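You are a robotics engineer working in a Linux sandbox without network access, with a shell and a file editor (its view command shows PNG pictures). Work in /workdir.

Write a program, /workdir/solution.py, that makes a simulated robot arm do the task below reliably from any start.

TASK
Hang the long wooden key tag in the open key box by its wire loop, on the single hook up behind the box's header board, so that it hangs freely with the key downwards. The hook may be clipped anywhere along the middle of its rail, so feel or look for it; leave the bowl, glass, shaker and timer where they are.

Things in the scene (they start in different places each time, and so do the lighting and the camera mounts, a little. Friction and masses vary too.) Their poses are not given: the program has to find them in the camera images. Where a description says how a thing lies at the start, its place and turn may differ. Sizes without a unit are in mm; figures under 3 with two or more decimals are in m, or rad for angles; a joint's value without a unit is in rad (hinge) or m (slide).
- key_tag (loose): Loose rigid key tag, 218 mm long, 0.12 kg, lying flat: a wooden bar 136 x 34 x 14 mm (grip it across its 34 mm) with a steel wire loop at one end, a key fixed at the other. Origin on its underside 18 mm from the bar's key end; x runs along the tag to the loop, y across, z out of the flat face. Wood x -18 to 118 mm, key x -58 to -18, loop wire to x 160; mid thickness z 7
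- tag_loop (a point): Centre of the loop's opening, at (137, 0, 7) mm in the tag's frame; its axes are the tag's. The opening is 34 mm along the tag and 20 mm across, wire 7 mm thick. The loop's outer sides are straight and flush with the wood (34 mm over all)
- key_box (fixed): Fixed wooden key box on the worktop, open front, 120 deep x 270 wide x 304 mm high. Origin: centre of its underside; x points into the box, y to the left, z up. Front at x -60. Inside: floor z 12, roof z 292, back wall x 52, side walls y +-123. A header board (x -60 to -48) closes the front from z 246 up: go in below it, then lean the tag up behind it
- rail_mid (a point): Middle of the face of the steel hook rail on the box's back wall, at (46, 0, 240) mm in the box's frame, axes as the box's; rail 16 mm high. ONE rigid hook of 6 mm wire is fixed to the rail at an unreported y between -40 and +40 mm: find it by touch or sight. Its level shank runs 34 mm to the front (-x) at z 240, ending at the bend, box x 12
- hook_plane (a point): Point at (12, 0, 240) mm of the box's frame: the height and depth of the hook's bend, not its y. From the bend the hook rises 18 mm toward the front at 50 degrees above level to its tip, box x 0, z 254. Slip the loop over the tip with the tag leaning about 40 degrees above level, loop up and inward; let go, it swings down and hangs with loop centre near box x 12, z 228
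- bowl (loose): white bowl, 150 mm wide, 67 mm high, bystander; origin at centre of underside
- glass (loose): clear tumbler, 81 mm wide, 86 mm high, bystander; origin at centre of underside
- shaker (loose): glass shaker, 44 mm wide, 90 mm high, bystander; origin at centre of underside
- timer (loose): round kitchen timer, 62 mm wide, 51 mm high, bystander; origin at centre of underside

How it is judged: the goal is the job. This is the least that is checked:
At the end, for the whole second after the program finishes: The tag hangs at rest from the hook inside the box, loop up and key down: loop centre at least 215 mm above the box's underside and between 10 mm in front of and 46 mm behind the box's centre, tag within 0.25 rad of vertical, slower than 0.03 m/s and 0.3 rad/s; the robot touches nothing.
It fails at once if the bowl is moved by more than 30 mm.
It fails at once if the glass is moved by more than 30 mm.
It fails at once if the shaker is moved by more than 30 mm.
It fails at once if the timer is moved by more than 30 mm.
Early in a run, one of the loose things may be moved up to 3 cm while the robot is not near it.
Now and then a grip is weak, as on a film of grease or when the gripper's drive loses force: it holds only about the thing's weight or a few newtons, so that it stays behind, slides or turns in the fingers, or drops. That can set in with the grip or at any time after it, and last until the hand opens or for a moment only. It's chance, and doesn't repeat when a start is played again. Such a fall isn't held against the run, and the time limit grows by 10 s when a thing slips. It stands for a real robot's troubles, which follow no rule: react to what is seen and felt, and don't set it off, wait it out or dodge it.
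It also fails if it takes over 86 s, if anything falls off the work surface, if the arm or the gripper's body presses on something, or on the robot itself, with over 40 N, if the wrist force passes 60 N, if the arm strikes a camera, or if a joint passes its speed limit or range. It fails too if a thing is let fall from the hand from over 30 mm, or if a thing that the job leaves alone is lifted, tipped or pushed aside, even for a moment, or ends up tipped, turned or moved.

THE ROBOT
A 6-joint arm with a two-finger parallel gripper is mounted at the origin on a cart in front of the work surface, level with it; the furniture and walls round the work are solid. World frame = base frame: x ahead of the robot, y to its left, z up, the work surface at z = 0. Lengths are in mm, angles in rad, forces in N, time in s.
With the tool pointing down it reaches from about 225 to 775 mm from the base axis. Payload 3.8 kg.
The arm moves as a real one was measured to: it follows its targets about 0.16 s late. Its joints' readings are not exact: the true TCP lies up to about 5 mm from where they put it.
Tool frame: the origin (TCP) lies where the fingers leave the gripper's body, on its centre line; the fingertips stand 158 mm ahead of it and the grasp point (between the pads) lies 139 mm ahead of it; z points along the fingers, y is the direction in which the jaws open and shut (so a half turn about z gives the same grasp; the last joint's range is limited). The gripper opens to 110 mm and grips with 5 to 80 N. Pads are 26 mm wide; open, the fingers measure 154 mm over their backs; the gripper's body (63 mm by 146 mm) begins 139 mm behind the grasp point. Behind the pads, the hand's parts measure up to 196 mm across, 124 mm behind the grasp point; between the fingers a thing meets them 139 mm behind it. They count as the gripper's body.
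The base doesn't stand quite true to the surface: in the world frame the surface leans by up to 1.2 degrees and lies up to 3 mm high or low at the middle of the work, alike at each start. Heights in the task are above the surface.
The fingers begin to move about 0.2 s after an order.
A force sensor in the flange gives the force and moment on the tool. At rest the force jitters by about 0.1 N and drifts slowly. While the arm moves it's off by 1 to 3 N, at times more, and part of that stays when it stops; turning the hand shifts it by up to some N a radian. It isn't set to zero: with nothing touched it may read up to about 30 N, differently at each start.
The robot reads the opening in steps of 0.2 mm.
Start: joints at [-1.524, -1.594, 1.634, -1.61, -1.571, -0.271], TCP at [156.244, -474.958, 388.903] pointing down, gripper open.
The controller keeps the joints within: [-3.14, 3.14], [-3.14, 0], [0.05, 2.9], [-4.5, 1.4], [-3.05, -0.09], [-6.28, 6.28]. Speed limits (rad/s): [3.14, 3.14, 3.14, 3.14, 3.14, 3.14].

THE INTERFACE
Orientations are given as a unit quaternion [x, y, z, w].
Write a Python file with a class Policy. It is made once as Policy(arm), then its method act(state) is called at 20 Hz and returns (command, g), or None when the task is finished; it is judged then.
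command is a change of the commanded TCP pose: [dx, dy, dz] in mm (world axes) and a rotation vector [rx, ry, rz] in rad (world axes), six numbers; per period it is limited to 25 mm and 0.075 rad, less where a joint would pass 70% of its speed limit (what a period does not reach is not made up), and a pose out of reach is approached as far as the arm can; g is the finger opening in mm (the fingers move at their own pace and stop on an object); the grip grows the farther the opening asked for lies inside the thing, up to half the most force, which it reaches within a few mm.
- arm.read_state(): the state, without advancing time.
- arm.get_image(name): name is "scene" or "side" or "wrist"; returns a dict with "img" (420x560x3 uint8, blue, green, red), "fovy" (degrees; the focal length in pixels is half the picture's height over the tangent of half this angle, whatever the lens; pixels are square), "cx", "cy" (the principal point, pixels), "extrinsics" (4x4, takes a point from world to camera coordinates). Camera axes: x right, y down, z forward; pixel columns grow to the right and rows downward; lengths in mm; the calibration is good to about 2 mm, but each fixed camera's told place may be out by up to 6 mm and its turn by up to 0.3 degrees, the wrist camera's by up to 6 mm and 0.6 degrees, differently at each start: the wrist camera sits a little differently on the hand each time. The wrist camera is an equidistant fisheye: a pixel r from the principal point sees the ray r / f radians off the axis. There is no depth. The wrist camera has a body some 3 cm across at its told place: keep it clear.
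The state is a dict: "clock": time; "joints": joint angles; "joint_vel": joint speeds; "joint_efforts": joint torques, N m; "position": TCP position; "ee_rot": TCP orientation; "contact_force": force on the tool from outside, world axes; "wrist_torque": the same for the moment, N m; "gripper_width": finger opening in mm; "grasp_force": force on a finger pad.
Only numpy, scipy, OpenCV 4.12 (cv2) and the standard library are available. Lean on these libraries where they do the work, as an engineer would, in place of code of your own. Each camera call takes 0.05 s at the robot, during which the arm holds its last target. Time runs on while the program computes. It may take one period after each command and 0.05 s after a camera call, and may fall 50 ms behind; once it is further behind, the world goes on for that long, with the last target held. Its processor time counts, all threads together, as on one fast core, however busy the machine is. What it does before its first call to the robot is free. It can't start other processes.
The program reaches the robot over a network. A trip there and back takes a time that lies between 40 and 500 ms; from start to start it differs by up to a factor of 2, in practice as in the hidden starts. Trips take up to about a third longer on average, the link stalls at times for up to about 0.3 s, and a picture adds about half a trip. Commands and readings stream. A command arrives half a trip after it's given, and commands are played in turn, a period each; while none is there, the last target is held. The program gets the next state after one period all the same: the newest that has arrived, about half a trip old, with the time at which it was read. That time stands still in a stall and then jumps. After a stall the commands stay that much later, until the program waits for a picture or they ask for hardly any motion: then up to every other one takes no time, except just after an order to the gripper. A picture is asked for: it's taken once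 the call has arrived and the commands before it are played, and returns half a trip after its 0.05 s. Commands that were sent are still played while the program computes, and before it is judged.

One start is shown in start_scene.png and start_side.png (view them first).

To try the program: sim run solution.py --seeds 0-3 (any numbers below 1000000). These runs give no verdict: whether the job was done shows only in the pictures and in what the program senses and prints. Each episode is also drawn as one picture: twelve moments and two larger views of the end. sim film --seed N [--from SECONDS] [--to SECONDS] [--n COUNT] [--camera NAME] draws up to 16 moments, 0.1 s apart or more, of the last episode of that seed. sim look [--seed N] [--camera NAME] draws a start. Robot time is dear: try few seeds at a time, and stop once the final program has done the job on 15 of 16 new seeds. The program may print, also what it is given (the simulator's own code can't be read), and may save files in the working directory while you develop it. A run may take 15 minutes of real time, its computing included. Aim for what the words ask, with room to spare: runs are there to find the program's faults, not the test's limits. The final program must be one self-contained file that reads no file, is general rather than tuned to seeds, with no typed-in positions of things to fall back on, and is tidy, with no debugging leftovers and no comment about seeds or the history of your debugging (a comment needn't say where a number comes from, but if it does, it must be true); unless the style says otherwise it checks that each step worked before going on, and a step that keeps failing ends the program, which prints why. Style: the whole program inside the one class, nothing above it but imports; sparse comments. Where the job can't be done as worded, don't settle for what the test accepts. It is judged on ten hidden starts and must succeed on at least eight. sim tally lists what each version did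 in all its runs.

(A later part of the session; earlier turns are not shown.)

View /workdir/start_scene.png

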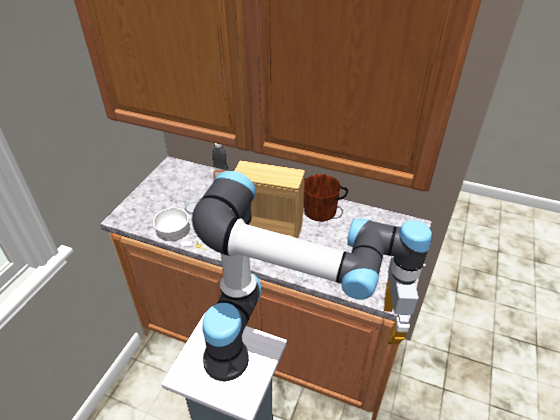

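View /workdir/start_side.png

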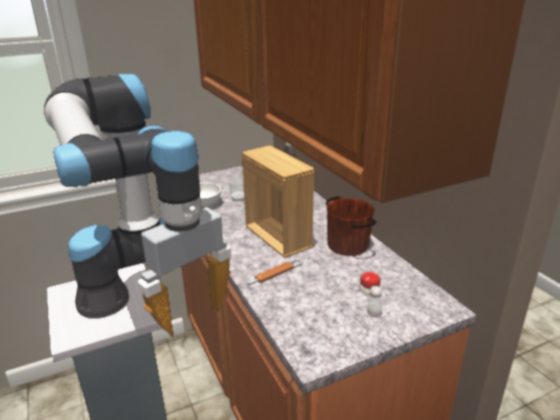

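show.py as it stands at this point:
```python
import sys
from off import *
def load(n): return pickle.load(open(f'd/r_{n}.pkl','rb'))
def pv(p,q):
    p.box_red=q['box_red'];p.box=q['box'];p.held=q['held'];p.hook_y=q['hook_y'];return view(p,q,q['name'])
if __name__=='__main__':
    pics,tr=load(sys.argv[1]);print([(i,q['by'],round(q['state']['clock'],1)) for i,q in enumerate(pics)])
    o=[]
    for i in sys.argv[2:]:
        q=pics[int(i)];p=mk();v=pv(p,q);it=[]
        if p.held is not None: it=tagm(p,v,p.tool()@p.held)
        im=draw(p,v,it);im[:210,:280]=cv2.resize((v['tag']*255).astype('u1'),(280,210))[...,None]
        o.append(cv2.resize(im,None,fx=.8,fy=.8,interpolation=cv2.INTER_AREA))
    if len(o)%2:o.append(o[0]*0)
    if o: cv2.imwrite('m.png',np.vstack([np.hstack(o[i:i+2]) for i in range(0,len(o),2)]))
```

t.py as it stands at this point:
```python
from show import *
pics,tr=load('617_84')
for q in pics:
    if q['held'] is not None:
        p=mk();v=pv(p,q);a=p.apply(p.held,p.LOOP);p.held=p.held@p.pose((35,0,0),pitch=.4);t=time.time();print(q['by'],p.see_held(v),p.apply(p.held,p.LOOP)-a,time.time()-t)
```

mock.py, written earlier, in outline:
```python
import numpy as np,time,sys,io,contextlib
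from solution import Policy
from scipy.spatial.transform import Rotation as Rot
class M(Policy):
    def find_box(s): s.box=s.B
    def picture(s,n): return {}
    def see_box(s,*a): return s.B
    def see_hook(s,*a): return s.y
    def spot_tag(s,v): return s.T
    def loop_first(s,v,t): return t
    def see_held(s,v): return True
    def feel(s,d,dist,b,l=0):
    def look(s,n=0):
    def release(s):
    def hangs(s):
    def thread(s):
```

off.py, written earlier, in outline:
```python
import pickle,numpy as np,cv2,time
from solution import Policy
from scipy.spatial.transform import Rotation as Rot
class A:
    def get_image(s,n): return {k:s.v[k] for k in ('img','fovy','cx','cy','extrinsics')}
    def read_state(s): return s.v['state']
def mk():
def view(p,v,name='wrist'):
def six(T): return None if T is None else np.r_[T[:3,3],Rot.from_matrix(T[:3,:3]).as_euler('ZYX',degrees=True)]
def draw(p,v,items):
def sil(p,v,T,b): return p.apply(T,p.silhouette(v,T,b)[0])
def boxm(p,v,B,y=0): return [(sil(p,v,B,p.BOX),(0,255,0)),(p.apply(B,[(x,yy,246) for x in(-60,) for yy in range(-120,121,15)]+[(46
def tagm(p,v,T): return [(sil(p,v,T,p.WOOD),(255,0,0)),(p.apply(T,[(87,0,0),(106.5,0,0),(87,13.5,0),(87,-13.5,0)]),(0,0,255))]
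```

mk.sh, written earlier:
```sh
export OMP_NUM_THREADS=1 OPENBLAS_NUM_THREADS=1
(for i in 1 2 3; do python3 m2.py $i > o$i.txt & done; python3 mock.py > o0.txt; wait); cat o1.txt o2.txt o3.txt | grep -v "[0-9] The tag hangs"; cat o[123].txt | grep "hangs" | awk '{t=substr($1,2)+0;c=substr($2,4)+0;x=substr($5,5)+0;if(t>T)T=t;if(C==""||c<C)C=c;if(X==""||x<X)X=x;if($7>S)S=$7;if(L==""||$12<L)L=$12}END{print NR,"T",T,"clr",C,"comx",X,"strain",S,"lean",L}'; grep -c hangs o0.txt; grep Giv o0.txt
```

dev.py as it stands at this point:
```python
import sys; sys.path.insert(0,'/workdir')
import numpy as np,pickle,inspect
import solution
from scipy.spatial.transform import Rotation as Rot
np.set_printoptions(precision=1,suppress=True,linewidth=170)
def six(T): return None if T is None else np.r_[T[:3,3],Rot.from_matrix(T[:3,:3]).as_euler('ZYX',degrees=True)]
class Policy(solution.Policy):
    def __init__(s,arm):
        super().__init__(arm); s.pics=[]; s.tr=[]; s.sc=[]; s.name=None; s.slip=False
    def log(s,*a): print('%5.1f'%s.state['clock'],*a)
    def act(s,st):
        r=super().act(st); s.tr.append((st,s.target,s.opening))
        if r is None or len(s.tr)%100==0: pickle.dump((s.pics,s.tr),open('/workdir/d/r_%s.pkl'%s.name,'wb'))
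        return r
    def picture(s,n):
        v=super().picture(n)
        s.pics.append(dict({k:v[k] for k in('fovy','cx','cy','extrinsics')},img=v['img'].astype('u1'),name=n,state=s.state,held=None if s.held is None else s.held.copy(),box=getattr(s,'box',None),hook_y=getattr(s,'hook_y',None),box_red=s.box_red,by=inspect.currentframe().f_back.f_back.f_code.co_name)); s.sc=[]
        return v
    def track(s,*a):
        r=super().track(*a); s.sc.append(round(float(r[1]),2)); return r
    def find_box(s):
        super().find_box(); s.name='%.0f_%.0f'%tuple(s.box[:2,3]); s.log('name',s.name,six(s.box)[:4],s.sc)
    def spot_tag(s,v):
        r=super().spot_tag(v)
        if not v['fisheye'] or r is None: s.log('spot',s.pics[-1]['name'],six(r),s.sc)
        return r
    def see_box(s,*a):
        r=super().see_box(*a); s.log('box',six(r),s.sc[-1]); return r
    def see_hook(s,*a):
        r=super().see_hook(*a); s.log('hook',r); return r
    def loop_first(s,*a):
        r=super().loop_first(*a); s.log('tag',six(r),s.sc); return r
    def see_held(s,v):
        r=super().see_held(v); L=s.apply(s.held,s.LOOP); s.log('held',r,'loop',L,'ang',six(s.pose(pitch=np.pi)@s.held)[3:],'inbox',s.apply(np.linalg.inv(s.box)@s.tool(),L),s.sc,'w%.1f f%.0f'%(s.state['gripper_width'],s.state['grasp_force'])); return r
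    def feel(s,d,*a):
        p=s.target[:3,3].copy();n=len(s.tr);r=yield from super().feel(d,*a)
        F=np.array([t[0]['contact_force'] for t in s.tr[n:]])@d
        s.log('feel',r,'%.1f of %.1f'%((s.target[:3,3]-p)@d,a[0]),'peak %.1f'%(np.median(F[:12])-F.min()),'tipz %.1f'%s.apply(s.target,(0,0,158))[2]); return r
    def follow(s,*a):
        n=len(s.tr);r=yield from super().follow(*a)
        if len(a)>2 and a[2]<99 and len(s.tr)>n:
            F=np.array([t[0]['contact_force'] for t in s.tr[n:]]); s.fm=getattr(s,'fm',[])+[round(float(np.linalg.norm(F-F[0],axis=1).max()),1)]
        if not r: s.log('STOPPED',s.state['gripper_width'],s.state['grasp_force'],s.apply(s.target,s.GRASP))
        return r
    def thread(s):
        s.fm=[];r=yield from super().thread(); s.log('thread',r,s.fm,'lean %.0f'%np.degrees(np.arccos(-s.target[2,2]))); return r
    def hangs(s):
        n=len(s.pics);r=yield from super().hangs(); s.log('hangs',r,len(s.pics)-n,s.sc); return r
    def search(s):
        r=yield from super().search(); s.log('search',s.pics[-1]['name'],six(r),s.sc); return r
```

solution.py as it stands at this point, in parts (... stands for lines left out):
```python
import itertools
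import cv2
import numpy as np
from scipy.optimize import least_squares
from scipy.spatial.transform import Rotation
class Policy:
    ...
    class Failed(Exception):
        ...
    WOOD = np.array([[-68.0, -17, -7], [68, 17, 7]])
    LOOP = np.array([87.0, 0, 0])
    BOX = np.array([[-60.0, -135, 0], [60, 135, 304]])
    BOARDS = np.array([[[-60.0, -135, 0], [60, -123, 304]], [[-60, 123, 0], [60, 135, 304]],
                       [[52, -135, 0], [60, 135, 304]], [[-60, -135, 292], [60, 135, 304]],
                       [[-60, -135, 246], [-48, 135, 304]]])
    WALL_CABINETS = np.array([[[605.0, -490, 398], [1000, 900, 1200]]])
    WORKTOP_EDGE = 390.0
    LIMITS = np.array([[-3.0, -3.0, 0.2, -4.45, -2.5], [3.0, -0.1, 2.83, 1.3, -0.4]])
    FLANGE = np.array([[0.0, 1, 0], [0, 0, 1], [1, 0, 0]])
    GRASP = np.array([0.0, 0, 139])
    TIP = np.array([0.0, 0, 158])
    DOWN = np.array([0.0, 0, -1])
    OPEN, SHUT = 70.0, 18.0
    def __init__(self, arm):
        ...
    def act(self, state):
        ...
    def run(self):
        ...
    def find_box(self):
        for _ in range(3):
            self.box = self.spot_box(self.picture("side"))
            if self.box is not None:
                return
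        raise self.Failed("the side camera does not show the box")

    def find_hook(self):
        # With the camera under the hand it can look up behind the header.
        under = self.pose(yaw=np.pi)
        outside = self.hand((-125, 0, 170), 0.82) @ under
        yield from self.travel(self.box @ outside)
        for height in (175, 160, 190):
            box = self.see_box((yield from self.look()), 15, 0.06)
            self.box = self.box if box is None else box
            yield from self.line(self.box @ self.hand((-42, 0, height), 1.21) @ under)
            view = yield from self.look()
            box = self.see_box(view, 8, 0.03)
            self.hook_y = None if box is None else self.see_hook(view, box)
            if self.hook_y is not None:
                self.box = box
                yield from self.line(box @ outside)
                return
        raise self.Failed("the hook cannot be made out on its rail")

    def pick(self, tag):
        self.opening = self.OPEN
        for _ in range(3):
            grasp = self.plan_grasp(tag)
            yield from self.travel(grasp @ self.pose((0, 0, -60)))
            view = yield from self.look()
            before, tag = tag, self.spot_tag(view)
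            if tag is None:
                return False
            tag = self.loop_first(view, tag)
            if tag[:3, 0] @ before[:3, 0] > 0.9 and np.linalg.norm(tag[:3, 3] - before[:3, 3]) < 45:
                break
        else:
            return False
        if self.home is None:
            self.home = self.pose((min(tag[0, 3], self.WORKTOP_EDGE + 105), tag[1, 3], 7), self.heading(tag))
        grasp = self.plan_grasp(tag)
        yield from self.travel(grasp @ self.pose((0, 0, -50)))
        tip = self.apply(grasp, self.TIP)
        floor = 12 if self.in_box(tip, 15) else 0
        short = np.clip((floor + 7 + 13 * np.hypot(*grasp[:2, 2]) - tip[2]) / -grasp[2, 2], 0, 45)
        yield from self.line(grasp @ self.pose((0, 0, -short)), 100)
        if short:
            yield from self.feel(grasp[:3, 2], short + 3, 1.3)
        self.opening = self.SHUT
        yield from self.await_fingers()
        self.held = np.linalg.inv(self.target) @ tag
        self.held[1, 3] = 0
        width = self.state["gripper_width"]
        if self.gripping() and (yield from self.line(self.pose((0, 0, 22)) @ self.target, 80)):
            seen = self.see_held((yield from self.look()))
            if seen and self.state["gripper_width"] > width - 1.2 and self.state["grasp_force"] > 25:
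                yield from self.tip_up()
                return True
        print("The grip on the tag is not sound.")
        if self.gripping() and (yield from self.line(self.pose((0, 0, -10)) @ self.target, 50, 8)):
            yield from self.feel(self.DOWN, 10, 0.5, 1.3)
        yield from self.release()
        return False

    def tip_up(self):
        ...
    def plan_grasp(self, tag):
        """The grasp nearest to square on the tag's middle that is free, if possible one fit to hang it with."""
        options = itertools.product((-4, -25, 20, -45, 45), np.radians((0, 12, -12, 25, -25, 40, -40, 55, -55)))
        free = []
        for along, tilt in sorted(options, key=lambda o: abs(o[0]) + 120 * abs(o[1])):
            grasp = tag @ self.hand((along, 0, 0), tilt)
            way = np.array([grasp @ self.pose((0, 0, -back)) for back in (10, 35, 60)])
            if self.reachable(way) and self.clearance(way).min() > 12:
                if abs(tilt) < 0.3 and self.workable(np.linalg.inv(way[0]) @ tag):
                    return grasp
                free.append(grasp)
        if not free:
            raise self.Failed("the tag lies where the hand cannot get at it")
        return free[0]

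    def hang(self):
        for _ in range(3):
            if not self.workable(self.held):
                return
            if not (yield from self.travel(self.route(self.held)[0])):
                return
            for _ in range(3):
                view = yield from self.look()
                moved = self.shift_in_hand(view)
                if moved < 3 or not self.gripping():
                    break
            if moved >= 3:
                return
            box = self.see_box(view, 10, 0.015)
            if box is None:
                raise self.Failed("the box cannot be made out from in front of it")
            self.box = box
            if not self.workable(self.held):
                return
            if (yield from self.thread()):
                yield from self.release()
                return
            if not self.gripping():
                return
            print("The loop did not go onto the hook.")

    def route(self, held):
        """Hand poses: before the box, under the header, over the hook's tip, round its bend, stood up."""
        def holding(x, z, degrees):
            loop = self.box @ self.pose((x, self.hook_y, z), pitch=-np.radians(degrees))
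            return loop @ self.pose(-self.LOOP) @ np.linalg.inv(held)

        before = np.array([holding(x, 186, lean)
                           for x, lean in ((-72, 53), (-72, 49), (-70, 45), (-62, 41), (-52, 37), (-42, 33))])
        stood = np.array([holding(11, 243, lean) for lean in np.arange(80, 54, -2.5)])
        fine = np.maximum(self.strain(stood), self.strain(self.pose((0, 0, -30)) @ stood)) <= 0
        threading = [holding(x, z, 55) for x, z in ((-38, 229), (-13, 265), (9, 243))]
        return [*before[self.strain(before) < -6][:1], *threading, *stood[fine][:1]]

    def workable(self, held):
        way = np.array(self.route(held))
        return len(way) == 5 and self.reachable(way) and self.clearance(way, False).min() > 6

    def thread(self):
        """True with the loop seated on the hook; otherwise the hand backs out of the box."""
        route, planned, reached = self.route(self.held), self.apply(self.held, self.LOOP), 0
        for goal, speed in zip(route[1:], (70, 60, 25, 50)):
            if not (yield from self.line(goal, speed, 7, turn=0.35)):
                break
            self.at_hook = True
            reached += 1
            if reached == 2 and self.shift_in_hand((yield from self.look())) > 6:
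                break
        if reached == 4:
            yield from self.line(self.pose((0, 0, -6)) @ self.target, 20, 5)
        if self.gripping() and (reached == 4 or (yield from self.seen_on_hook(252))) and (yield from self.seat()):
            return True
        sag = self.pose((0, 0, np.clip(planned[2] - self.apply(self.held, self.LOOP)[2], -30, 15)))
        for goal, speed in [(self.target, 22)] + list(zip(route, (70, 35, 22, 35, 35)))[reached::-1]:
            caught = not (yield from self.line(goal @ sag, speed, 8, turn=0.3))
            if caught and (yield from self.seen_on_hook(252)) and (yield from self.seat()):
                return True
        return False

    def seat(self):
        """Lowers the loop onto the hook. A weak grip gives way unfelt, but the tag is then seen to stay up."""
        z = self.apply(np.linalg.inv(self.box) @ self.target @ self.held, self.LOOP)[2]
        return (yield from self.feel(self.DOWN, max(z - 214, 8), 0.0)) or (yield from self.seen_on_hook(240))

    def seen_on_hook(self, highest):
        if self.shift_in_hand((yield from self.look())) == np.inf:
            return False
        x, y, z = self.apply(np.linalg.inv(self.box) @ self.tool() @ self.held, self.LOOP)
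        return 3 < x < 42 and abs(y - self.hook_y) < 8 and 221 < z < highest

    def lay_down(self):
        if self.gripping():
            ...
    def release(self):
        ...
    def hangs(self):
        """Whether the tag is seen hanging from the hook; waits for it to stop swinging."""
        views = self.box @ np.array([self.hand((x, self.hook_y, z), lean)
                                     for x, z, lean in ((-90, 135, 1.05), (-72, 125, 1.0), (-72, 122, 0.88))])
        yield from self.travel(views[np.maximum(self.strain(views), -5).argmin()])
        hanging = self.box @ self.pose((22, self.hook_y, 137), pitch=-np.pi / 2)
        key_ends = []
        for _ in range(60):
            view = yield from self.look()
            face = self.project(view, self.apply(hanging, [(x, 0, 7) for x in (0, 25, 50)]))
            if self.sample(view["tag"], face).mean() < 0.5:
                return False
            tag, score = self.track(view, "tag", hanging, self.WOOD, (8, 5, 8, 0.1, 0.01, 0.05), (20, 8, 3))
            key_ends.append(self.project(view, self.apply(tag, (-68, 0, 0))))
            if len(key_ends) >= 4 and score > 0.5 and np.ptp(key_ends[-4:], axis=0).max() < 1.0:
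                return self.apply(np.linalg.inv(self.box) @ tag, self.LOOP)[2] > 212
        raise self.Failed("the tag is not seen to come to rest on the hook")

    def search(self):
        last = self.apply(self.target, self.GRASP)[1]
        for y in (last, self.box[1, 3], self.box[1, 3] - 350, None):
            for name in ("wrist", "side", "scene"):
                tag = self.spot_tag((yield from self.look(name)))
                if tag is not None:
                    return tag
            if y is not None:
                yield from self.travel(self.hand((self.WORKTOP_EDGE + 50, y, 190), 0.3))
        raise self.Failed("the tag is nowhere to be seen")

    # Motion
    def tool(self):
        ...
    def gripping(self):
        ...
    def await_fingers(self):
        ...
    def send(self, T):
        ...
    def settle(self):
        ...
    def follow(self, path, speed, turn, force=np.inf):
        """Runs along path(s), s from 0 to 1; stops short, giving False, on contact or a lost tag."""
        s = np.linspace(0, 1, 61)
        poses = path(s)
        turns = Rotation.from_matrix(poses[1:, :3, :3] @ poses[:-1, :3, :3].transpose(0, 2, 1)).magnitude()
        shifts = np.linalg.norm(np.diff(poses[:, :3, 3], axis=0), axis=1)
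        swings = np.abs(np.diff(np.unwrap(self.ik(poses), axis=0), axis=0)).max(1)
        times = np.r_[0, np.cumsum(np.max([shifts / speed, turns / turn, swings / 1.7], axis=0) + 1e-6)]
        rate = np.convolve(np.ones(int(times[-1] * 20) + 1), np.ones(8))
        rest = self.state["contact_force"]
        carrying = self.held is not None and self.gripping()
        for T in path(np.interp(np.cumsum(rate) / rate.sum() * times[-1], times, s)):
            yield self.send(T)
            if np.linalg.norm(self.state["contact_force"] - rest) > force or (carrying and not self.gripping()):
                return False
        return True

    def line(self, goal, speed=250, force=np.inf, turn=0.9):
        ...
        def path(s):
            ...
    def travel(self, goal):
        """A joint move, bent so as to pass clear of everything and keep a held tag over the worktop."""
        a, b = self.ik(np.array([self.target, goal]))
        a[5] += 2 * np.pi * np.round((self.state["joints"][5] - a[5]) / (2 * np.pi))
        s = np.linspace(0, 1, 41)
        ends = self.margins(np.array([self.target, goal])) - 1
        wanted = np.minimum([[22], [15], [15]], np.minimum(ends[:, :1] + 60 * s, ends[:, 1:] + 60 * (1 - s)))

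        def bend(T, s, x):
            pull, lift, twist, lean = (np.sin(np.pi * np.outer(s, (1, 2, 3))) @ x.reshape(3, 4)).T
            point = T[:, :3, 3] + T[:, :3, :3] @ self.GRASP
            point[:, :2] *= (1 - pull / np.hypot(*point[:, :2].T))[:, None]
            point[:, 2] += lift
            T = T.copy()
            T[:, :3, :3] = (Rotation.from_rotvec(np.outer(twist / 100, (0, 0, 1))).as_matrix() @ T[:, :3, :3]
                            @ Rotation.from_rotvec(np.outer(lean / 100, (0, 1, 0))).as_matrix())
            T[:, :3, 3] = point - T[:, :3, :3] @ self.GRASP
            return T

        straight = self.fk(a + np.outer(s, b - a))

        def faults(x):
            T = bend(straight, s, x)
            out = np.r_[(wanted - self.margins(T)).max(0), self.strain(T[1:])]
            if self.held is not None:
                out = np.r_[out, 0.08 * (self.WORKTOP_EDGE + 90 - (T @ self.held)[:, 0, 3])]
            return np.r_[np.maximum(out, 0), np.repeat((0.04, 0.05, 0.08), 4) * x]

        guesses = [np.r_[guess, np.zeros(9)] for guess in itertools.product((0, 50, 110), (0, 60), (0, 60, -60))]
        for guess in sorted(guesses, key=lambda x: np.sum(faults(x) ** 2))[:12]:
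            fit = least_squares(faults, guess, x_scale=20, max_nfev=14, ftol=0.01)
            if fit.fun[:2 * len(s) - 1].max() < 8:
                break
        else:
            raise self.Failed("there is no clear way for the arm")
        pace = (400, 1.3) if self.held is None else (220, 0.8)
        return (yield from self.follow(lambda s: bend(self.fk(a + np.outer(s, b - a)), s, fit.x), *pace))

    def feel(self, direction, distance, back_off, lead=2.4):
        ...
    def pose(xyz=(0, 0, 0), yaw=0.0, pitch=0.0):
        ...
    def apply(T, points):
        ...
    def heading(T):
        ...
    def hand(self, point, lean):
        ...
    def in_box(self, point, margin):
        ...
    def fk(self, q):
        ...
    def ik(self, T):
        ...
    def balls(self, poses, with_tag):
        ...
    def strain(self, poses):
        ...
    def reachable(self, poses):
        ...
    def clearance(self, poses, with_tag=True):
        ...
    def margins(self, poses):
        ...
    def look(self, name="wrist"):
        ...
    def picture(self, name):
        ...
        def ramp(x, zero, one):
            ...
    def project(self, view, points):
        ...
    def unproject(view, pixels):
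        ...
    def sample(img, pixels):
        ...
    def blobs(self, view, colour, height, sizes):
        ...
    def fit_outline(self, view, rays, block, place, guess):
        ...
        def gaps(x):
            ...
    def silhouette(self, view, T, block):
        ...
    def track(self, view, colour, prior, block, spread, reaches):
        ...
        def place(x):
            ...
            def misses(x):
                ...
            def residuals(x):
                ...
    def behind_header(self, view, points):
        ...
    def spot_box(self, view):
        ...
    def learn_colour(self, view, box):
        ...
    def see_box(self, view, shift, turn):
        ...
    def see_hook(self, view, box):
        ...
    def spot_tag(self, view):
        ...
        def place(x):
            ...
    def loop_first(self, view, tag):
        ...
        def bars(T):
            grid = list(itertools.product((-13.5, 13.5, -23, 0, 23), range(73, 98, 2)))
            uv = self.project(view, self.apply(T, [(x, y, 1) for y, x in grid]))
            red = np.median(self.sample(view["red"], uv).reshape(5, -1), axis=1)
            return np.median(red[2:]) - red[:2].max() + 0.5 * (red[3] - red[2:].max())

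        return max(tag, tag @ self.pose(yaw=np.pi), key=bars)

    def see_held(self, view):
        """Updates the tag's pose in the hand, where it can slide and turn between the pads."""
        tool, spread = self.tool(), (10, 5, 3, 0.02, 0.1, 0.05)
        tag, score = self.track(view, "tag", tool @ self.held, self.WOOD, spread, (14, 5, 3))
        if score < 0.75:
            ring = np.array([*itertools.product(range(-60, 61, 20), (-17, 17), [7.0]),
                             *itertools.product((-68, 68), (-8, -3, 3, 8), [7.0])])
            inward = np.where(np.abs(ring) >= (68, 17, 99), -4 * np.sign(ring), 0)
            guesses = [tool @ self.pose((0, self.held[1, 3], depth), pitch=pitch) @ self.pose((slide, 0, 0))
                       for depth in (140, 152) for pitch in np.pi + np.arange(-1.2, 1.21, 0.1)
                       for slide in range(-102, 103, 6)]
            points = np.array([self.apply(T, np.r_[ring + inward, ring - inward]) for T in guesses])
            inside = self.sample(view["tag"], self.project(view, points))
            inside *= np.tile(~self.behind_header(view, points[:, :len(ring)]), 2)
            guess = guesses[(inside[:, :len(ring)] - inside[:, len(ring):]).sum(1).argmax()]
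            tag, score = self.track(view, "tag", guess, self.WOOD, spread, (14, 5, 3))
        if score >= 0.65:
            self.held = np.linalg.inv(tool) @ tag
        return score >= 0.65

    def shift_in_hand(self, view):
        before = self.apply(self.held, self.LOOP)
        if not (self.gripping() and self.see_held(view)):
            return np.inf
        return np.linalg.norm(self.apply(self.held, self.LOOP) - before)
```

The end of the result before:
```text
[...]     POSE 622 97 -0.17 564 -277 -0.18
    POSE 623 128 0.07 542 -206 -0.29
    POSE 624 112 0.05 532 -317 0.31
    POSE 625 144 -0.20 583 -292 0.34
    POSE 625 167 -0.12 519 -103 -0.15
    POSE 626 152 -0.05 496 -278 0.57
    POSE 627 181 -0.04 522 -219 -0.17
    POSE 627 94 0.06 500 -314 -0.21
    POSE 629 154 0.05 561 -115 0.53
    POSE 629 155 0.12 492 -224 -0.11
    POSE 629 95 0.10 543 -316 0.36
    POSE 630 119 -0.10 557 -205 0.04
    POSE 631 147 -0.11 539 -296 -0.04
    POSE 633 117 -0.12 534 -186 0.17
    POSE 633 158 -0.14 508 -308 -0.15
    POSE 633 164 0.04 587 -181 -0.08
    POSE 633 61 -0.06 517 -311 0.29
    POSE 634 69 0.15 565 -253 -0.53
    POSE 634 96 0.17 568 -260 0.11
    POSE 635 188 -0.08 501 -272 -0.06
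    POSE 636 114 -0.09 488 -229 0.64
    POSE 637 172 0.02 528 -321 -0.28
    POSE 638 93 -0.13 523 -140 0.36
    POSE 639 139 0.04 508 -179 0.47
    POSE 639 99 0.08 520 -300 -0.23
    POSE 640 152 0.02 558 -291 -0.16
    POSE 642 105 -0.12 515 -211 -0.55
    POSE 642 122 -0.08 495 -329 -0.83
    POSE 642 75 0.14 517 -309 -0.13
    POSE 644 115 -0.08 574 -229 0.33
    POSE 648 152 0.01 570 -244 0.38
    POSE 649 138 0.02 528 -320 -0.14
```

```bash
cd /workdir; cp solution.py v1.py; python3 - <<'E'
s=open('solution.py').read()
def rep(a,b):
    global s
    assert s.count(a)==1,a
    s=s.replace(a,b)
a=s.index('    def find_hook(self'); b=s.index('    def pick(self')
s=s[:a]+'''    def find_hook(self):
        # With the camera under the hand it can look up behind the header.
        outside = self.vantage(0, [(-125, 170, 0.82), (-115, 170, 0.68)], np.pi)
        yield from self.travel(outside)
        for z in (175, 162, 186):
            box = self.see_box((yield from self.look()), 15, 0.06)
            self.box = self.box if box is None else box
            yield from self.travel(self.vantage(0, [(-42, z, 1.21), (-20, z, 1.19), (-5, z - 3, 1.17)], np.pi))
            view = yield from self.look()
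            box = self.see_box(view, 8, 0.03)
            self.hook_y = None if box is None else self.see_hook(view, box)
            if self.hook_y is not None:
                self.box = box
                yield from self.travel(outside)
                return
        raise self.Failed("the hook cannot be made out on its rail")

    def vantage(self, y, places, roll=0.0):
        """The first free hand pose of places (x, z, lean) facing y in the box, from one side if need be."""
        for swivel, (x, z, lean) in itertools.product((0, -0.12, 0.12, -0.24, 0.24, -0.36, 0.36, -0.48, 0.48), places):
            T = self.box @ self.pose((0, y, 0), swivel) @ self.hand((x, 0, z), lean) @ self.pose(yaw=roll)
            if self.strain(T[None])[0] < -6 and self.clearance(T[None])[0] > 22:
                return T
        raise self.Failed("the arm cannot get a view into the box")

'''+s[b:]
a=s.index('    def route(self'); b=s.index('    def thread(self')
s=s[:a]+'''    def route(self, held):
        """Hand poses: before the box, under the header, over the hook's tip, round its bend, stood up.

        None if the arm cannot do it with this grip."""
        def holding(places):
            loops = [self.pose((x, self.hook_y, z), pitch=-np.radians(lean)) for x, z, lean in places]
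            return self.box @ np.array(loops) @ self.pose(-self.LOOP) @ np.linalg.inv(held)

        def free(poses):
            return (self.strain(poses) < -3) & (self.clearance(poses, False) > 8)

        for lean, over in ((55, 17), (50, 15.5), (45, 14), (40, 12)):
            c, s = np.cos(np.radians(lean)), np.sin(np.radians(lean))
            x, z = c - over * s, 254 + s + over * c
            threading = holding([(x - 44 * c, z - 44 * s, lean), (x, z, lean), (9, 243, lean)])
            if not free(threading).all():
                continue
            before = holding([(x, 186, a) for x, a in ((-72, 53), (-72, 49), (-70, 45), (-62, 41), (-52, 37), (-42, 32))])
            stood = holding([(13, 243, a) for a in np.arange(80, lean - 6, -2.5)])
            seated = stood @ held @ self.pose((-26, 0, 0)) @ np.linalg.inv(held)
            route = [*before[free(before)][:1], *threading, *stood[free(stood) & free(seated)][:1]]
            if len(route) == 5:
                return route

'''+s[b:]
rep("self.workable(np.linalg.inv(way[0]) @ tag)","self.route(np.linalg.inv(way[0]) @ tag)")
rep('''            if not self.workable(self.held):
                return
            if not (yield from self.travel(self.route(self.held)[0])):
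''','''            route = self.route(self.held)
            if not route or not (yield from self.travel(route[0])):
''')
rep('''            if not self.workable(self.held):
                return
            if (yield from self.thread()):
''','''            route = self.route(self.held)
            if not route:
                return
            if (yield from self.thread(route)):
''')
rep("def thread(self):","def thread(self, route):")
rep("route, planned, reached = self.route(self.held), self.apply","planned, reached = self.apply")
rep("self.line(self.pose((0, 0, -6)) @ self.target, 20, 5)","self.line(self.pose(-4 * (self.target @ self.held)[:3, 0]) @ self.target, 20, 5)")
a=s.index('    def seat(self'); b=s.index('    def seen_on_hook(')
s=s[:a]+'''    def seat(self):
        """Draws the loop down into the hook. A weak grip gives way unfelt, but the tag is then seen to stay up."""
        tag = self.target @ self.held
        z = self.apply(np.linalg.inv(self.box) @ tag, self.LOOP)[2]
        distance = np.clip((z - 216) / tag[2, 0], 8, 28)
        return (yield from self.feel(-tag[:3, 0], distance, 0.0)) or (yield from self.seen_on_hook(240))

'''+s[b:]
rep("return 3 < x < 42 and abs(y - self.hook_y) < 8 and 221 < z < highest","return -5 < x < 42 and abs(y - self.hook_y) < 8 and 222 < z < highest")
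a=s.index('        views = self.box @'); b=s.index('        hanging = self.box')
s=s[:a]+'''        yield from self.travel(self.vantage(self.hook_y, [(-90, 135, 1.05), (-72, 125, 1.0), (-72, 122, 0.88), (-75, 115, 0.78)]))
'''+s[b:]
rep('''            if y is not None:
                yield from self.travel(self.hand((self.WORKTOP_EDGE + 50, y, 190), 0.3))
''','''            if y is not None:
                above = np.array([self.hand((self.WORKTOP_EDGE + x, y, 190), 0.3) for x in range(50, -111, -20)])
                for goal in above[(self.strain(above) < 0) & (self.clearance(above) > 30)][:1]:
                    yield from self.travel(goal)
''')
rep('''        poses = path(s)
''','''        poses = path(s)
        if self.strain(poses).max() > 14 or self.clearance(poses, False).min() < -5:
            raise self.Failed("the next move would bring the arm too close to itself or its surroundings")
''')
a=s.index('    def see_held(self'); b=s.index('    def shift_in_hand(')
s=s[:a]+'''    def see_held(self, view):
        """Updates the tag's pose in the hand, where it can slide and turn between the pads."""
        tool = self.tool()
        tag, score = self.track(view, "tag", tool @ self.held, self.WOOD, (10, 5, 3, 0.02, 0.1, 0.05), (14, 5, 3))
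        if score < 0.75 or np.linalg.norm(self.apply(np.linalg.inv(tool @ self.held) @ tag, self.LOOP) - self.LOOP) > 8:
            ring = np.array([*itertools.product(range(-60, 61, 20), (-17, 17), [7.0]),
                             *itertools.product((-68, 68), (-8, -3, 3, 8), [7.0])])
            inward = np.where(np.abs(ring) >= (68, 17, 99), -3 * np.sign(ring), 0)
            guesses = np.array([tool @ self.pose((0, self.held[1, 3], 157), pitch=pitch) @ self.pose((slide, 0, 0))
                                for pitch in np.pi + np.arange(-1.2, 1.21, 0.06) for slide in range(-100, 101, 4)])
            points = np.r_[ring + inward, ring - inward] @ guesses[:, :3, :3].transpose(0, 2, 1) + guesses[:, None, :3, 3]
            inside = self.sample(view["tag"], self.project(view, points))
            contrast = np.where(self.behind_header(view, points[:, :len(ring)]), 0.7,
                                inside[:, :len(ring)] - inside[:, len(ring):])
            fits = [(tag, score - 0.05)]
            for guess in guesses[np.argsort(-contrast.sum(1))[:3]]:
                fits.append(self.track(view, "tag", guess, self.WOOD, (10, 5, 6, 0.02, 0.3, 0.05), (14, 5, 3, 3)))
            tag, score = max(fits, key=lambda fit: fit[1])
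        if score >= 0.65:
            self.held = np.linalg.inv(tool) @ tag
        return score >= 0.65

'''+s[b:]
open('solution.py','w').write(s)
m=open('mock.py').read()
a=m.index("        V=s.box @"); b=m.index("    def thread(s)")
m=m[:a]+"        yield from s.travel(s.vantage(s.hook_y, [(-90, 135, 1.05), (-72, 125, 1.0), (-72, 122, 0.88), (-75, 115, 0.78)])); return True\n"+m[b:]
m=m.replace("def thread(s):","def thread(s,R):").replace("super().thread()","super().thread(R)")
open('mock.py','w').write(m)
d=open('dev.py').read().replace("def thread(s):","def thread(s,R):").replace("super().thread()","super().thread(R)")
open('dev.py','w').write(d)
E
cat > t.py <<'E'
from show import *
for n in['617_84','621_87','631_103','587_146']:
 pics,tr=load(n)
 for q in pics:
    if q['held'] is not None:
        p=mk();v=pv(p,q);p.see_held(v);H=p.held.copy();a=p.apply(p.held,p.LOOP);o=[]
        for dx,dp in[(35,.4),(-30,-.3),(12,.15),(0,-.2),(60,0)]:
            p.held=H@p.pose((dx,0,0),pitch=dp);t=time.time();r=p.see_held(v);o.append((p.apply(p.held,p.LOOP)-a)[[0,2]].round(0) if r else None)
        print(n,q['by'],*o,'%.2fs'%(time.time()-t))
E
python3 t.py
cat > m2.py <<'E'
from mock import *
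import sys
k=int(sys.argv[1]);rg=np.random.default_rng(k);P=Policy.pose
lo,hi={1:((600,50,-.22),(652,195,.2)),2:((495,40,-.22),(600,200,.2)),3:((495,-20,-.35),(700,260,.35))}[k]
for i in range(40):
    b=rg.uniform(lo,hi);t=rg.uniform((480,-370,-.8),(590,min(-120,b[1]-260),.7));y=rg.choice([-40,40,rg.uniform(-40,40)])
    t0=time.time();print(go(P((b[0],b[1],0),b[2]),P((t[0],t[1],7),t[2]),y),b,t,'%.0f'%y,"cpu%.1f"%(time.time()-t0))
E
bash mk.sh
```

```text
617_84 pick [-0.  0.] [-0.  0.] [-0.  0.] [-0.  0.] [-0.  0.] 0.22s
617_84 hang [-0. -0.] [-0. -0.] [-0. -0.] [-0. -0.] [-0. -1.] 0.24s
617_84 thread [ 0. -2.] [ 0. -2.] [ 0. -2.] [ 0. -1.] [ 0. -1.] 0.21s
621_87 pick [-1.  3.] [-1.  4.] [-1.  3.] [-1.  4.] [-1.  3.] 0.27s
621_87 hang [-1.  4.] [-1.  4.] [-1.  4.] [-1.  4.] [-1.  4.] 0.22s
621_87 thread [ 2. -0.] [ 2. -0.] [ 2. -1.] [ 2. -1.] [ 2. -0.] 0.21s
631_103 pick [-0.  0.] [-0.  0.] [-0.  1.] [-0.  1.] [-0.  0.] 0.24s
631_103 hang [ 0. -0.] [ 0. -0.] [ 0. -0.] [ 0. -0.] [ 0. -0.] 0.25s
631_103 hang [-0.  0.] [-0.  0.] [-0.  0.] [-0.  0.] [-0.  0.] 0.24s
631_103 thread [ 2. -3.] [ 2. -3.] [ 2. -3.] [ 2. -3.] [ 2. -3.] 0.20s
587_146 pick [-0. -0.] [-0. -0.] [0. 0.] [-0. -0.] [-0. -0.] 0.25s
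587_146 hang [-0. -0.] [-0. -0.] [-0. -0.] [-0. -0.] [-0. -0.] 0.26s
587_146 thread [0. 2.] [ 1. -2.] [ 0. -2.] [0. 2.] [ 0. -2.] 0.21s
T2.7 clr32 dq0.084 dr0.064 comx999 strain -24 q6 2.7 z99 lean 0 Giving up: the arm cannot get a view into the box| [513.04  68.99   0.03] [ 492.39 -366.44    0.45] -40 cpu0.2
T2.7 clr31 dq0.085 dr0.065 comx999 strain -23 q6 2.7 z99 lean 0 Giving up: the arm cannot get a view into the box| [504.04  80.79   0.04] [ 522.42 -284.79    0.41] 26 cpu0.3
T15.8 clr14 dq0.086 dr0.065 comx546 strain 0 q6 3.1 z0 lean 0 Giving up: there is no clear way for the arm| [512.87  64.58  -0.04] [ 545.73 -197.35    0.65] 39 cpu6.8
T2.6 clr43 dq0.084 dr0.065 comx999 strain -31 q6 2.5 z99 lean 0 Giving up: the arm cannot get a view into the box| [510.83  47.14   0.04] [ 534.2  -331.73   -0.01] -40 cpu0.2
T15.6 clr18 dq0.085 dr0.065 comx563 strain -19 q6 3.4 z0 lean 0 Giving up: there is no clear way for the arm| [513.93  88.08  -0.2 ] [ 563.11 -297.93    0.18] -23 cpu5.6
T2.6 clr43 dq0.085 dr0.065 comx999 strain -30 q6 2.5 z99 lean 0 Giving up: the arm cannot get a view into the box| [497.29  91.59   0.11] [ 572.12 -299.68    0.47] -40 cpu0.2
T15.6 clr21 dq0.084 dr0.065 comx578 strain -21 q6 3.3 z3 lean 0 Giving up: there is no clear way for the arm| [522.03 110.25  -0.13] [ 578.29 -303.45    0.62] 40 cpu5.5
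T2.5 clr62 dq0.072 dr0.064 comx999 strain -47 q6 1.9 z99 lean 0 Giving up: the arm cannot get a view into the box| [512.56  46.31   0.21] [ 544.04 -355.29   -0.15] -40 cpu0.2
T14.8 clr21 dq0.085 dr0.065 comx573 strain -16 q6 3.7 z3 lean 0 Giving up: there is no clear way for the arm| [650.53 225.97  -0.28] [ 573.47 -271.52   -0.08] -40 cpu5.1
111 T 32.8 clr 12 comx 335 strain 6 lean 40
58
2 [-101.66   39.49    1.38    0.  ] x521 T17.3 clr22 dq0.085 dr0.064 comx487 strain -11 q6 2.9 z0 lean 0 Giving up: the tag lies where the hand cannot get at it|
2 [-91.99  27.91  -1.52   0.  ] x520 T18.5 clr22 dq0.083 dr0.065 comx461 strain 0 q6 3.2 z0 lean 0 Giving up: the tag lies where the hand cannot get at it|
```

```bash
cd /workdir; cat > t.py <<'E'
from off import *
import itertools
p=mk();p.opening=110;P=p.pose
Mt=np.array([[0,.974,.228,-75],[-1,0,0,-.7],[0,-.228,.974,-64.3],[0,0,0,1]])
C=list(itertools.product((0,-.12,-.24,-.36,-.48,.24,.48,.7),(-42,-20,-5,10,20),(140,155,165,175,185),(1.21,1.15,1.1,1.05)))
H=np.array([P((0,0,0),s)@p.hand((x,0,z),l)@P(yaw=np.pi) for s,x,z,l in C])
vis=[]
for T in H:
    v=dict(extrinsics=np.linalg.inv(T@Mt),fisheye=True,focal=325.2,cx=280,cy=209);e=(T@Mt)[:3,3]
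    uv=p.project(v,[(0,y,257) for y in(-40,40)]);zc=e[2]+(257-e[2])*(-48-e[0])/(0-e[0]);vis.append((uv[:,1].max(),zc))
vis=np.array(vis);ok=(vis[:,0]<360)&(vis[:,1]<244)
for b in [(505,50,.05),(513,69,.03),(497,91,.11),(512,46,.2),(508,77,-.1)]:
    p.box=P((b[0],b[1],0),b[2]);T=p.box@H;s=p.strain(T);c=p.clearance(T);i=np.flatnonzero(ok&(c>14));i=i[np.argsort(s[i])[:6]]
    print(b)
    for j in i:print('  ',C[j],'%.0f %.0f'%(s[j],c[j]),vis[j],p.ik(T[j:j+1])[0])
E
python3 t.py
```

```text
(505, 50, 0.05)
   (-0.24, -20, 185, 1.21) -6 16 [348.06 242.29] [-0.12 -1.47  2.79 -4.1  -1.63  3.16]
   (-0.24, -42, 185, 1.21) 15 21 [340.13 243.54] [-0.11 -1.51  2.84 -4.11 -1.64  3.17]
   (-0.24, -42, 175, 1.21) 15 21 [352.02 241.63] [-0.11 -1.43  2.85 -4.2  -1.64  3.17]
   (0, -5, 185, 1.21) 22 17 [350.18 241.76] [-0.55 -1.54  2.86 -4.03 -1.02  2.91]
   (-0.12, -20, 175, 1.21) 23 27 [358.79 240.57] [-0.36 -1.44  2.87 -4.19 -1.3   3.04]
   (-0.12, -20, 185, 1.21) 23 19 [346.2  242.61] [-0.36 -1.53  2.86 -4.1  -1.3   3.04]
(513, 69, 0.03)
   (-0.24, -20, 185, 1.21) -30 16 [348.06 242.29] [ 0.01 -1.43  2.73 -4.07 -1.78  3.22]
   (-0.24, -42, 175, 1.21) -14 21 [352.02 241.63] [ 0.04 -1.4   2.78 -4.15 -1.8   3.23]
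   (-0.24, -42, 185, 1.21) -14 21 [340.13 243.54] [ 0.04 -1.46  2.77 -4.08 -1.8   3.23]
   (-0.12, -20, 175, 1.21) -2 27 [358.79 240.57] [-0.19 -1.41  2.81 -4.18 -1.47  3.1 ]
   (-0.12, -20, 185, 1.21) -2 19 [346.2  242.61] [-0.19 -1.48  2.8  -4.1  -1.47  3.1 ]
   (0, -5, 185, 1.21) 2 17 [350.18 241.76] [-0.39 -1.49  2.81 -4.07 -1.18  2.99]
(497, 91, 0.11)
   (-0.24, -20, 185, 1.21) -10 16 [348.06 242.29] [-0.   -1.47  2.78 -4.1  -1.69  3.19]
   (-0.24, -42, 185, 1.21) 10 21 [340.13 243.54] [ 0.01 -1.5   2.83 -4.11 -1.71  3.19]
   (-0.24, -42, 175, 1.21) 10 21 [352.02 241.63] [ 0.01 -1.42  2.84 -4.19 -1.71  3.19]
   (-0.12, -20, 185, 1.21) 21 19 [346.2  242.61] [-0.24 -1.52  2.86 -4.11 -1.36  3.06]
   (-0.12, -20, 175, 1.21) 21 27 [358.79 240.57] [-0.24 -1.44  2.87 -4.2  -1.36  3.06]
   (0, -5, 185, 1.21) 23 17 [350.18 241.76] [-0.44 -1.54  2.86 -4.05 -1.06  2.93]
(512, 46, 0.2)
   (0.24, -42, 185, 1.21) 11 21 [340.06 243.56] [-1.1  -2.17  2.78 -2.27 -0.36  1.67]
   (0.24, -20, 185, 1.21) 18 16 [347.97 242.31] [-0.98 -1.93  2.79 -2.82 -0.39  1.98]
   (0.24, -42, 175, 1.21) 18 21 [351.94 241.65] [-1.1  -2.13  2.8  -2.33 -0.36  1.67]
   (-0.24, -20, 185, 1.21) 22 16 [348.06 242.29] [-0.43 -1.53  2.86 -4.08 -1.21  3.  ]
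   (0, -5, 185, 1.21) 22 17 [350.18 241.76] [-0.75 -1.6   2.85 -3.82 -0.71  2.68]
   (-0.12, -20, 175, 1.21) 39 27 [358.79 240.57] [-0.66 -1.5   2.91 -4.07 -0.89  2.83]
(508, 77, -0.1)
   (-0.24, -20, 185, 1.21) -34 16 [348.06 242.29] [ 0.23 -1.39  2.64 -3.97 -2.1   3.36]
   (-0.12, -20, 185, 1.21) -32 19 [346.2  242.61] [ 0.07 -1.43  2.72 -4.06 -1.84  3.25]
   (-0.12, -20, 175, 1.21) -31 27 [358.79 240.57] [ 0.07 -1.37  2.73 -4.12 -1.84  3.25]
   (-0.24, -42, 185, 1.21) -29 21 [340.13 243.54] [ 0.28 -1.41  2.67 -3.97 -2.14  3.39]
   (-0.24, -42, 175, 1.21) -29 21 [352.02 241.63] [ 0.28 -1.36  2.68 -4.03 -2.14  3.39]
   (0, -5, 185, 1.21) -19 17 [350.18 241.76] [-0.13 -1.45  2.76 -4.09 -1.54  3.13]
```

```bash
cd /workdir; python3 - <<'E'
s=open('solution.py').read()
def rep(a,b):
    global s
    assert s.count(a)==1,a
    s=s.replace(a,b)
rep("self.pose((0, y, 0), swivel) @ self.hand((x, 0, z), lean)","self.pose((-70, y, 0), swivel) @ self.hand((x + 70, 0, z), lean)")
rep("(-20, z, 1.19), (-5, z - 3, 1.17)]","(-20, z + 4, 1.21)]")
rep("self.clearance(T[None])[0] > 22:","self.clearance(T[None])[0] > 16:")
a=s.index('        def faults(x)'); b=s.index('        pace = (400')
s=s[:a]+'''        def faults(x, care=0.0):
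            T = bend(straight, s, x)
            out = np.r_[(wanted - self.margins(T)).max(0), self.strain(T[1:])]
            if self.held is not None:
                out = np.r_[out, care * (self.WORKTOP_EDGE + 90 - (T @ self.held)[:, 0, 3])]
            return np.r_[np.maximum(out, 0), np.repeat((0.04, 0.05, 0.08), 4) * x]

        def starts():
            for ranges, count in ((((0, 50, 110), (0, 60), (0, 60), [0]), 2),
                                  (((0, 60, 120, 180), (0, 70, 140), (0, 60, -60, 120), (0, 40, -40)), 10)):
                guesses = [np.r_[guess, np.zeros(8)] for guess in itertools.product(*ranges)]
                yield from sorted(guesses, key=lambda x: np.sum(faults(x) ** 2))[:count]

        for guess, care in zip(starts(), (0.08, 0.04, *[0.01] * 10)):
            fit = least_squares(faults, guess, x_scale=20, max_nfev=16, ftol=0.01, args=(care,))
            if fit.fun[:2 * len(s) - 1].max() < 8:
                break
        else:
            raise self.Failed("there is no clear way for the arm")
'''+s[b:]
open('solution.py','w').write(s)
E
bash mk.sh;  cat o[123].txt | grep -o "cpu.*" | sort -k1.4n | tail -4
```

```text
T2.5 clr62 dq0.072 dr0.064 comx999 strain -47 q6 1.9 z99 lean 0 Giving up: the arm cannot get a view into the box| [512.56  46.31   0.21] [ 544.04 -355.29   -0.15] -40 cpu0.2
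119 T 33.8 clr 12 comx 307 strain 15 lean 40
58
2 [-101.66   39.49    1.38    0.  ] x521 T17.3 clr22 dq0.085 dr0.064 comx487 strain -11 q6 2.9 z0 lean 0 Giving up: the tag lies where the hand cannot get at it|
2 [-91.99  27.91  -1.52   0.  ] x520 T18.5 clr22 dq0.085 dr0.065 comx463 strain 1 q6 3.2 z0 lean 0 Giving up: the tag lies where the hand cannot get at it|
cpu3.7
cpu3.8
cpu4.1
cpu4.5
```

```bash
cd /workdir; awk '$7>6' o[123].txt; sed -i 's/(0, -0.12, 0.12, -0.24, 0.24, -0.36, 0.36, -0.48, 0.48), places/(0, -0.12, -0.24, -0.36, -0.48, -0.6, 0.12, 0.24, 0.36), places/' solution.py; bash mk.sh; awk '$7>6' o[123].txt; sim run dev.py --seeds 102-102 | cut -c1-190; python3 - <<'E'
import cv2,numpy as np,glob
fs=sorted(glob.glob('pics/film_*_2[0-4][0-9].png'));print(len(fs))
im=[cv2.putText(cv2.resize(cv2.imread(f)[800:1050,780:1060],(200,180)),f[-7:-4],(5,20),0,.6,(0,255,0),2) for f in fs]
im+=[im[0]*0]*(-len(im)%8)
cv2.imwrite('m.png',np.vstack([np.hstack(im[i:i+8]) for i in range(0,len(im),8)]))
E
```

View /workdir/m.png

```text
T33.8 clr22 dq0.083 dr0.065 comx376 strain 9 q6 3.2 z0 lean 72 The tag hangs | [561.48 194.79   0.07] [ 523.08 -323.19   -0.28] 1 cpu2.9
T30.2 clr20 dq0.104 dr0.064 comx383 strain 15 q6 3.2 z0 lean 48 The tag hangs | [513.04  68.99   0.03] [ 492.39 -366.44    0.45] -40 cpu2.7
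T30.9 clr19 dq0.088 dr0.065 comx366 strain 8 q6 3.5 z-0 lean 72 The tag hangs | [553.73 154.18  -0.14] [ 540.36 -297.68   -0.64] -40 cpu3.1
T2.5 clr62 dq0.072 dr0.064 comx999 strain -47 q6 1.9 z99 lean 0 Giving up: the arm cannot get a view into the box| [512.56  46.31   0.21] [ 544.04 -355.29   -0.15] -40 cpu0.2
119 T 33.8 clr 12 comx 307 strain 15 lean 40
58
2 [-101.66   39.49    1.38    0.  ] x521 T17.3 clr22 dq0.085 dr0.064 comx487 strain -11 q6 2.9 z0 lean 0 Giving up: the tag lies where the hand cannot get at it|
2 [-91.99  27.91  -1.52   0.  ] x520 T18.5 clr22 dq0.085 dr0.065 comx463 strain 1 q6 3.2 z0 lean 0 Giving up: the tag lies where the hand cannot get at it|
T33.8 clr22 dq0.083 dr0.065 comx376 strain 9 q6 3.2 z0 lean 72 The tag hangs | [561.48 194.79   0.07] [ 523.08 -323.19   -0.28] 1 cpu2.4
T30.2 clr20 dq0.104 dr0.064 comx383 strain 15 q6 3.2 z0 lean 48 The tag hangs | [513.04  68.99   0.03] [ 492.39 -366.44    0.45] -40 cpu2.2
T30.9 clr19 dq0.088 dr0.065 comx366 strain 8 q6 3.5 z-0 lean 72 The tag hangs | [553.73 154.18  -0.14] [ 540.36 -297.68   -0.64] -40 cpu2.2
seed 102: stopped at 86.00 s: out of time (86.0 s, 1.72 s of it while the program computed)
  peaks (forces smoothed over 0.04 s; joint_speed as a share of its limit): {'wrist_N': 21.55, 'joint_speed': 0.55}
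  printed:
      0.2 name 508_77 [508.3  77.2   0.   -5.5] [0.12, 0.99, 0.0, 0.0, 0.0]
      0.7 spot side [ 509.2 -230.     4.1  -19.3    0.3   -0.4] [0.99]
      4.1 box [510.9  81.2 -10.1  -4.5  -0.4  -0.5] 0.88
      6.5 box [511.6  79.2  -7.6  -4.5  -0.7  -0.7] 0.85
      6.5 hook -2.5364099206843034
     12.3 tag [ 487.  -225.2   -3.1  -22.2   -1.3    0.1] [0.89]
     16.6 feel True 7.4 of 32.5 peak 20.5 tipz -0.1
     19.0 held True loop [-91.    0.5 159.7] ang [-0.1 -0.6 -0.2] inbox [  82.6 -331.6   24.7] [0.84] w31.6 f40
     23.4 held True loop [-90.3   0.7 171.7] ang [-0.  13.9 -0.1] inbox [-54.8  -2.3 176.1] [0.79, 0.79, 0.71, 0.79] w31.6 f40
     23.9 held True loop [-90.3   1.  171.1] ang [ 0.5 13.5  0.1] inbox [-55.2  -2.  176.6] [0.78] w31.6 f40
     23.9 box [513.2  80.7  -8.   -4.9  -0.7  -0.9] 0.93
    Laying the tag down to grip it afresh.
     38.7 feel False 8.0 of 9.0 peak 6.6 tipz 6.0
     41.3 search wrist [ 492.2 -227.    -1.5  -22.3   -0.1   -0. ] [1.0]
     42.9 tag [ 490.  -226.1   -3.2  -22.3   -1.    -0. ] [1.0]
     46.9 feel True 7.2 of 32.5 peak 16.4 tipz 0.1
     49.4 held True loop [-90.6   0.7 159.7] ang [ 0.  -0.7 -0.1] inbox [  86.3 -333.2   23.9] [0.82] w31.6 f40
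     53.6 held True loop [-89.9   1.1 171.8] ang [ 0.4 13.4  0.1] inbox [-54.8  -2.1 176. ] [0.77, 0.78, 0.77, 0.73] w31.6 f40
     54.1 held True loop [-90.    1.3 171. ] ang [ 0.6 13.   0.2] inbox [-55.3  -1.9 176.7] [0.8] w31.6 f40
     54.1 box [513.1  80.6  -8.   -4.9  -0.7  -0.9] 0.93
    Laying the tag down to grip it afresh.
     69.4 feel False 9.0 of 9.0 peak 5.4 tipz 5.0
     72.0 search wrist [ 492.  -227.    -1.6  -22.2   -0.1    0. ] [1.0]
     73.5 tag [ 489.9 -226.1   -3.4  -22.2   -1.    -0. ] [1.0]
     77.7 feel True 7.3 of 32.7 peak 18.8 tipz -0.1
     80.0 held True loop [-90.6   0.6 159.4] ang [-0.  -0.9 -0.1] inbox [  86.3 -332.9   23.9] [0.82] w31.6 f40
     84.5 held True loop [-90.1   1.1 171.2] ang [ 0.4 12.7  0.2] inbox [-54.9  -2.1 176.4] [0.78, 0.76, 0.75, 0.77] w31.6 f40
     85.0 held True loop [-90.2   1.1 169.5] ang [ 0.5 11.8  0.2] inbox [-55.9  -2.  177.8] [0.8] w31.6 f40
     85.0 box [513.1  80.5  -8.2  -4.9  -0.7  -0.9] 0.93
    Laying the tag down to grip it afresh.
seed 102 drawn, picture: /workdir/pics/film_90_102.png
1 run
0
Traceback (most recent call last):
  File "<stdin>", line 4, in <module>
IndexError: list index out of range
```

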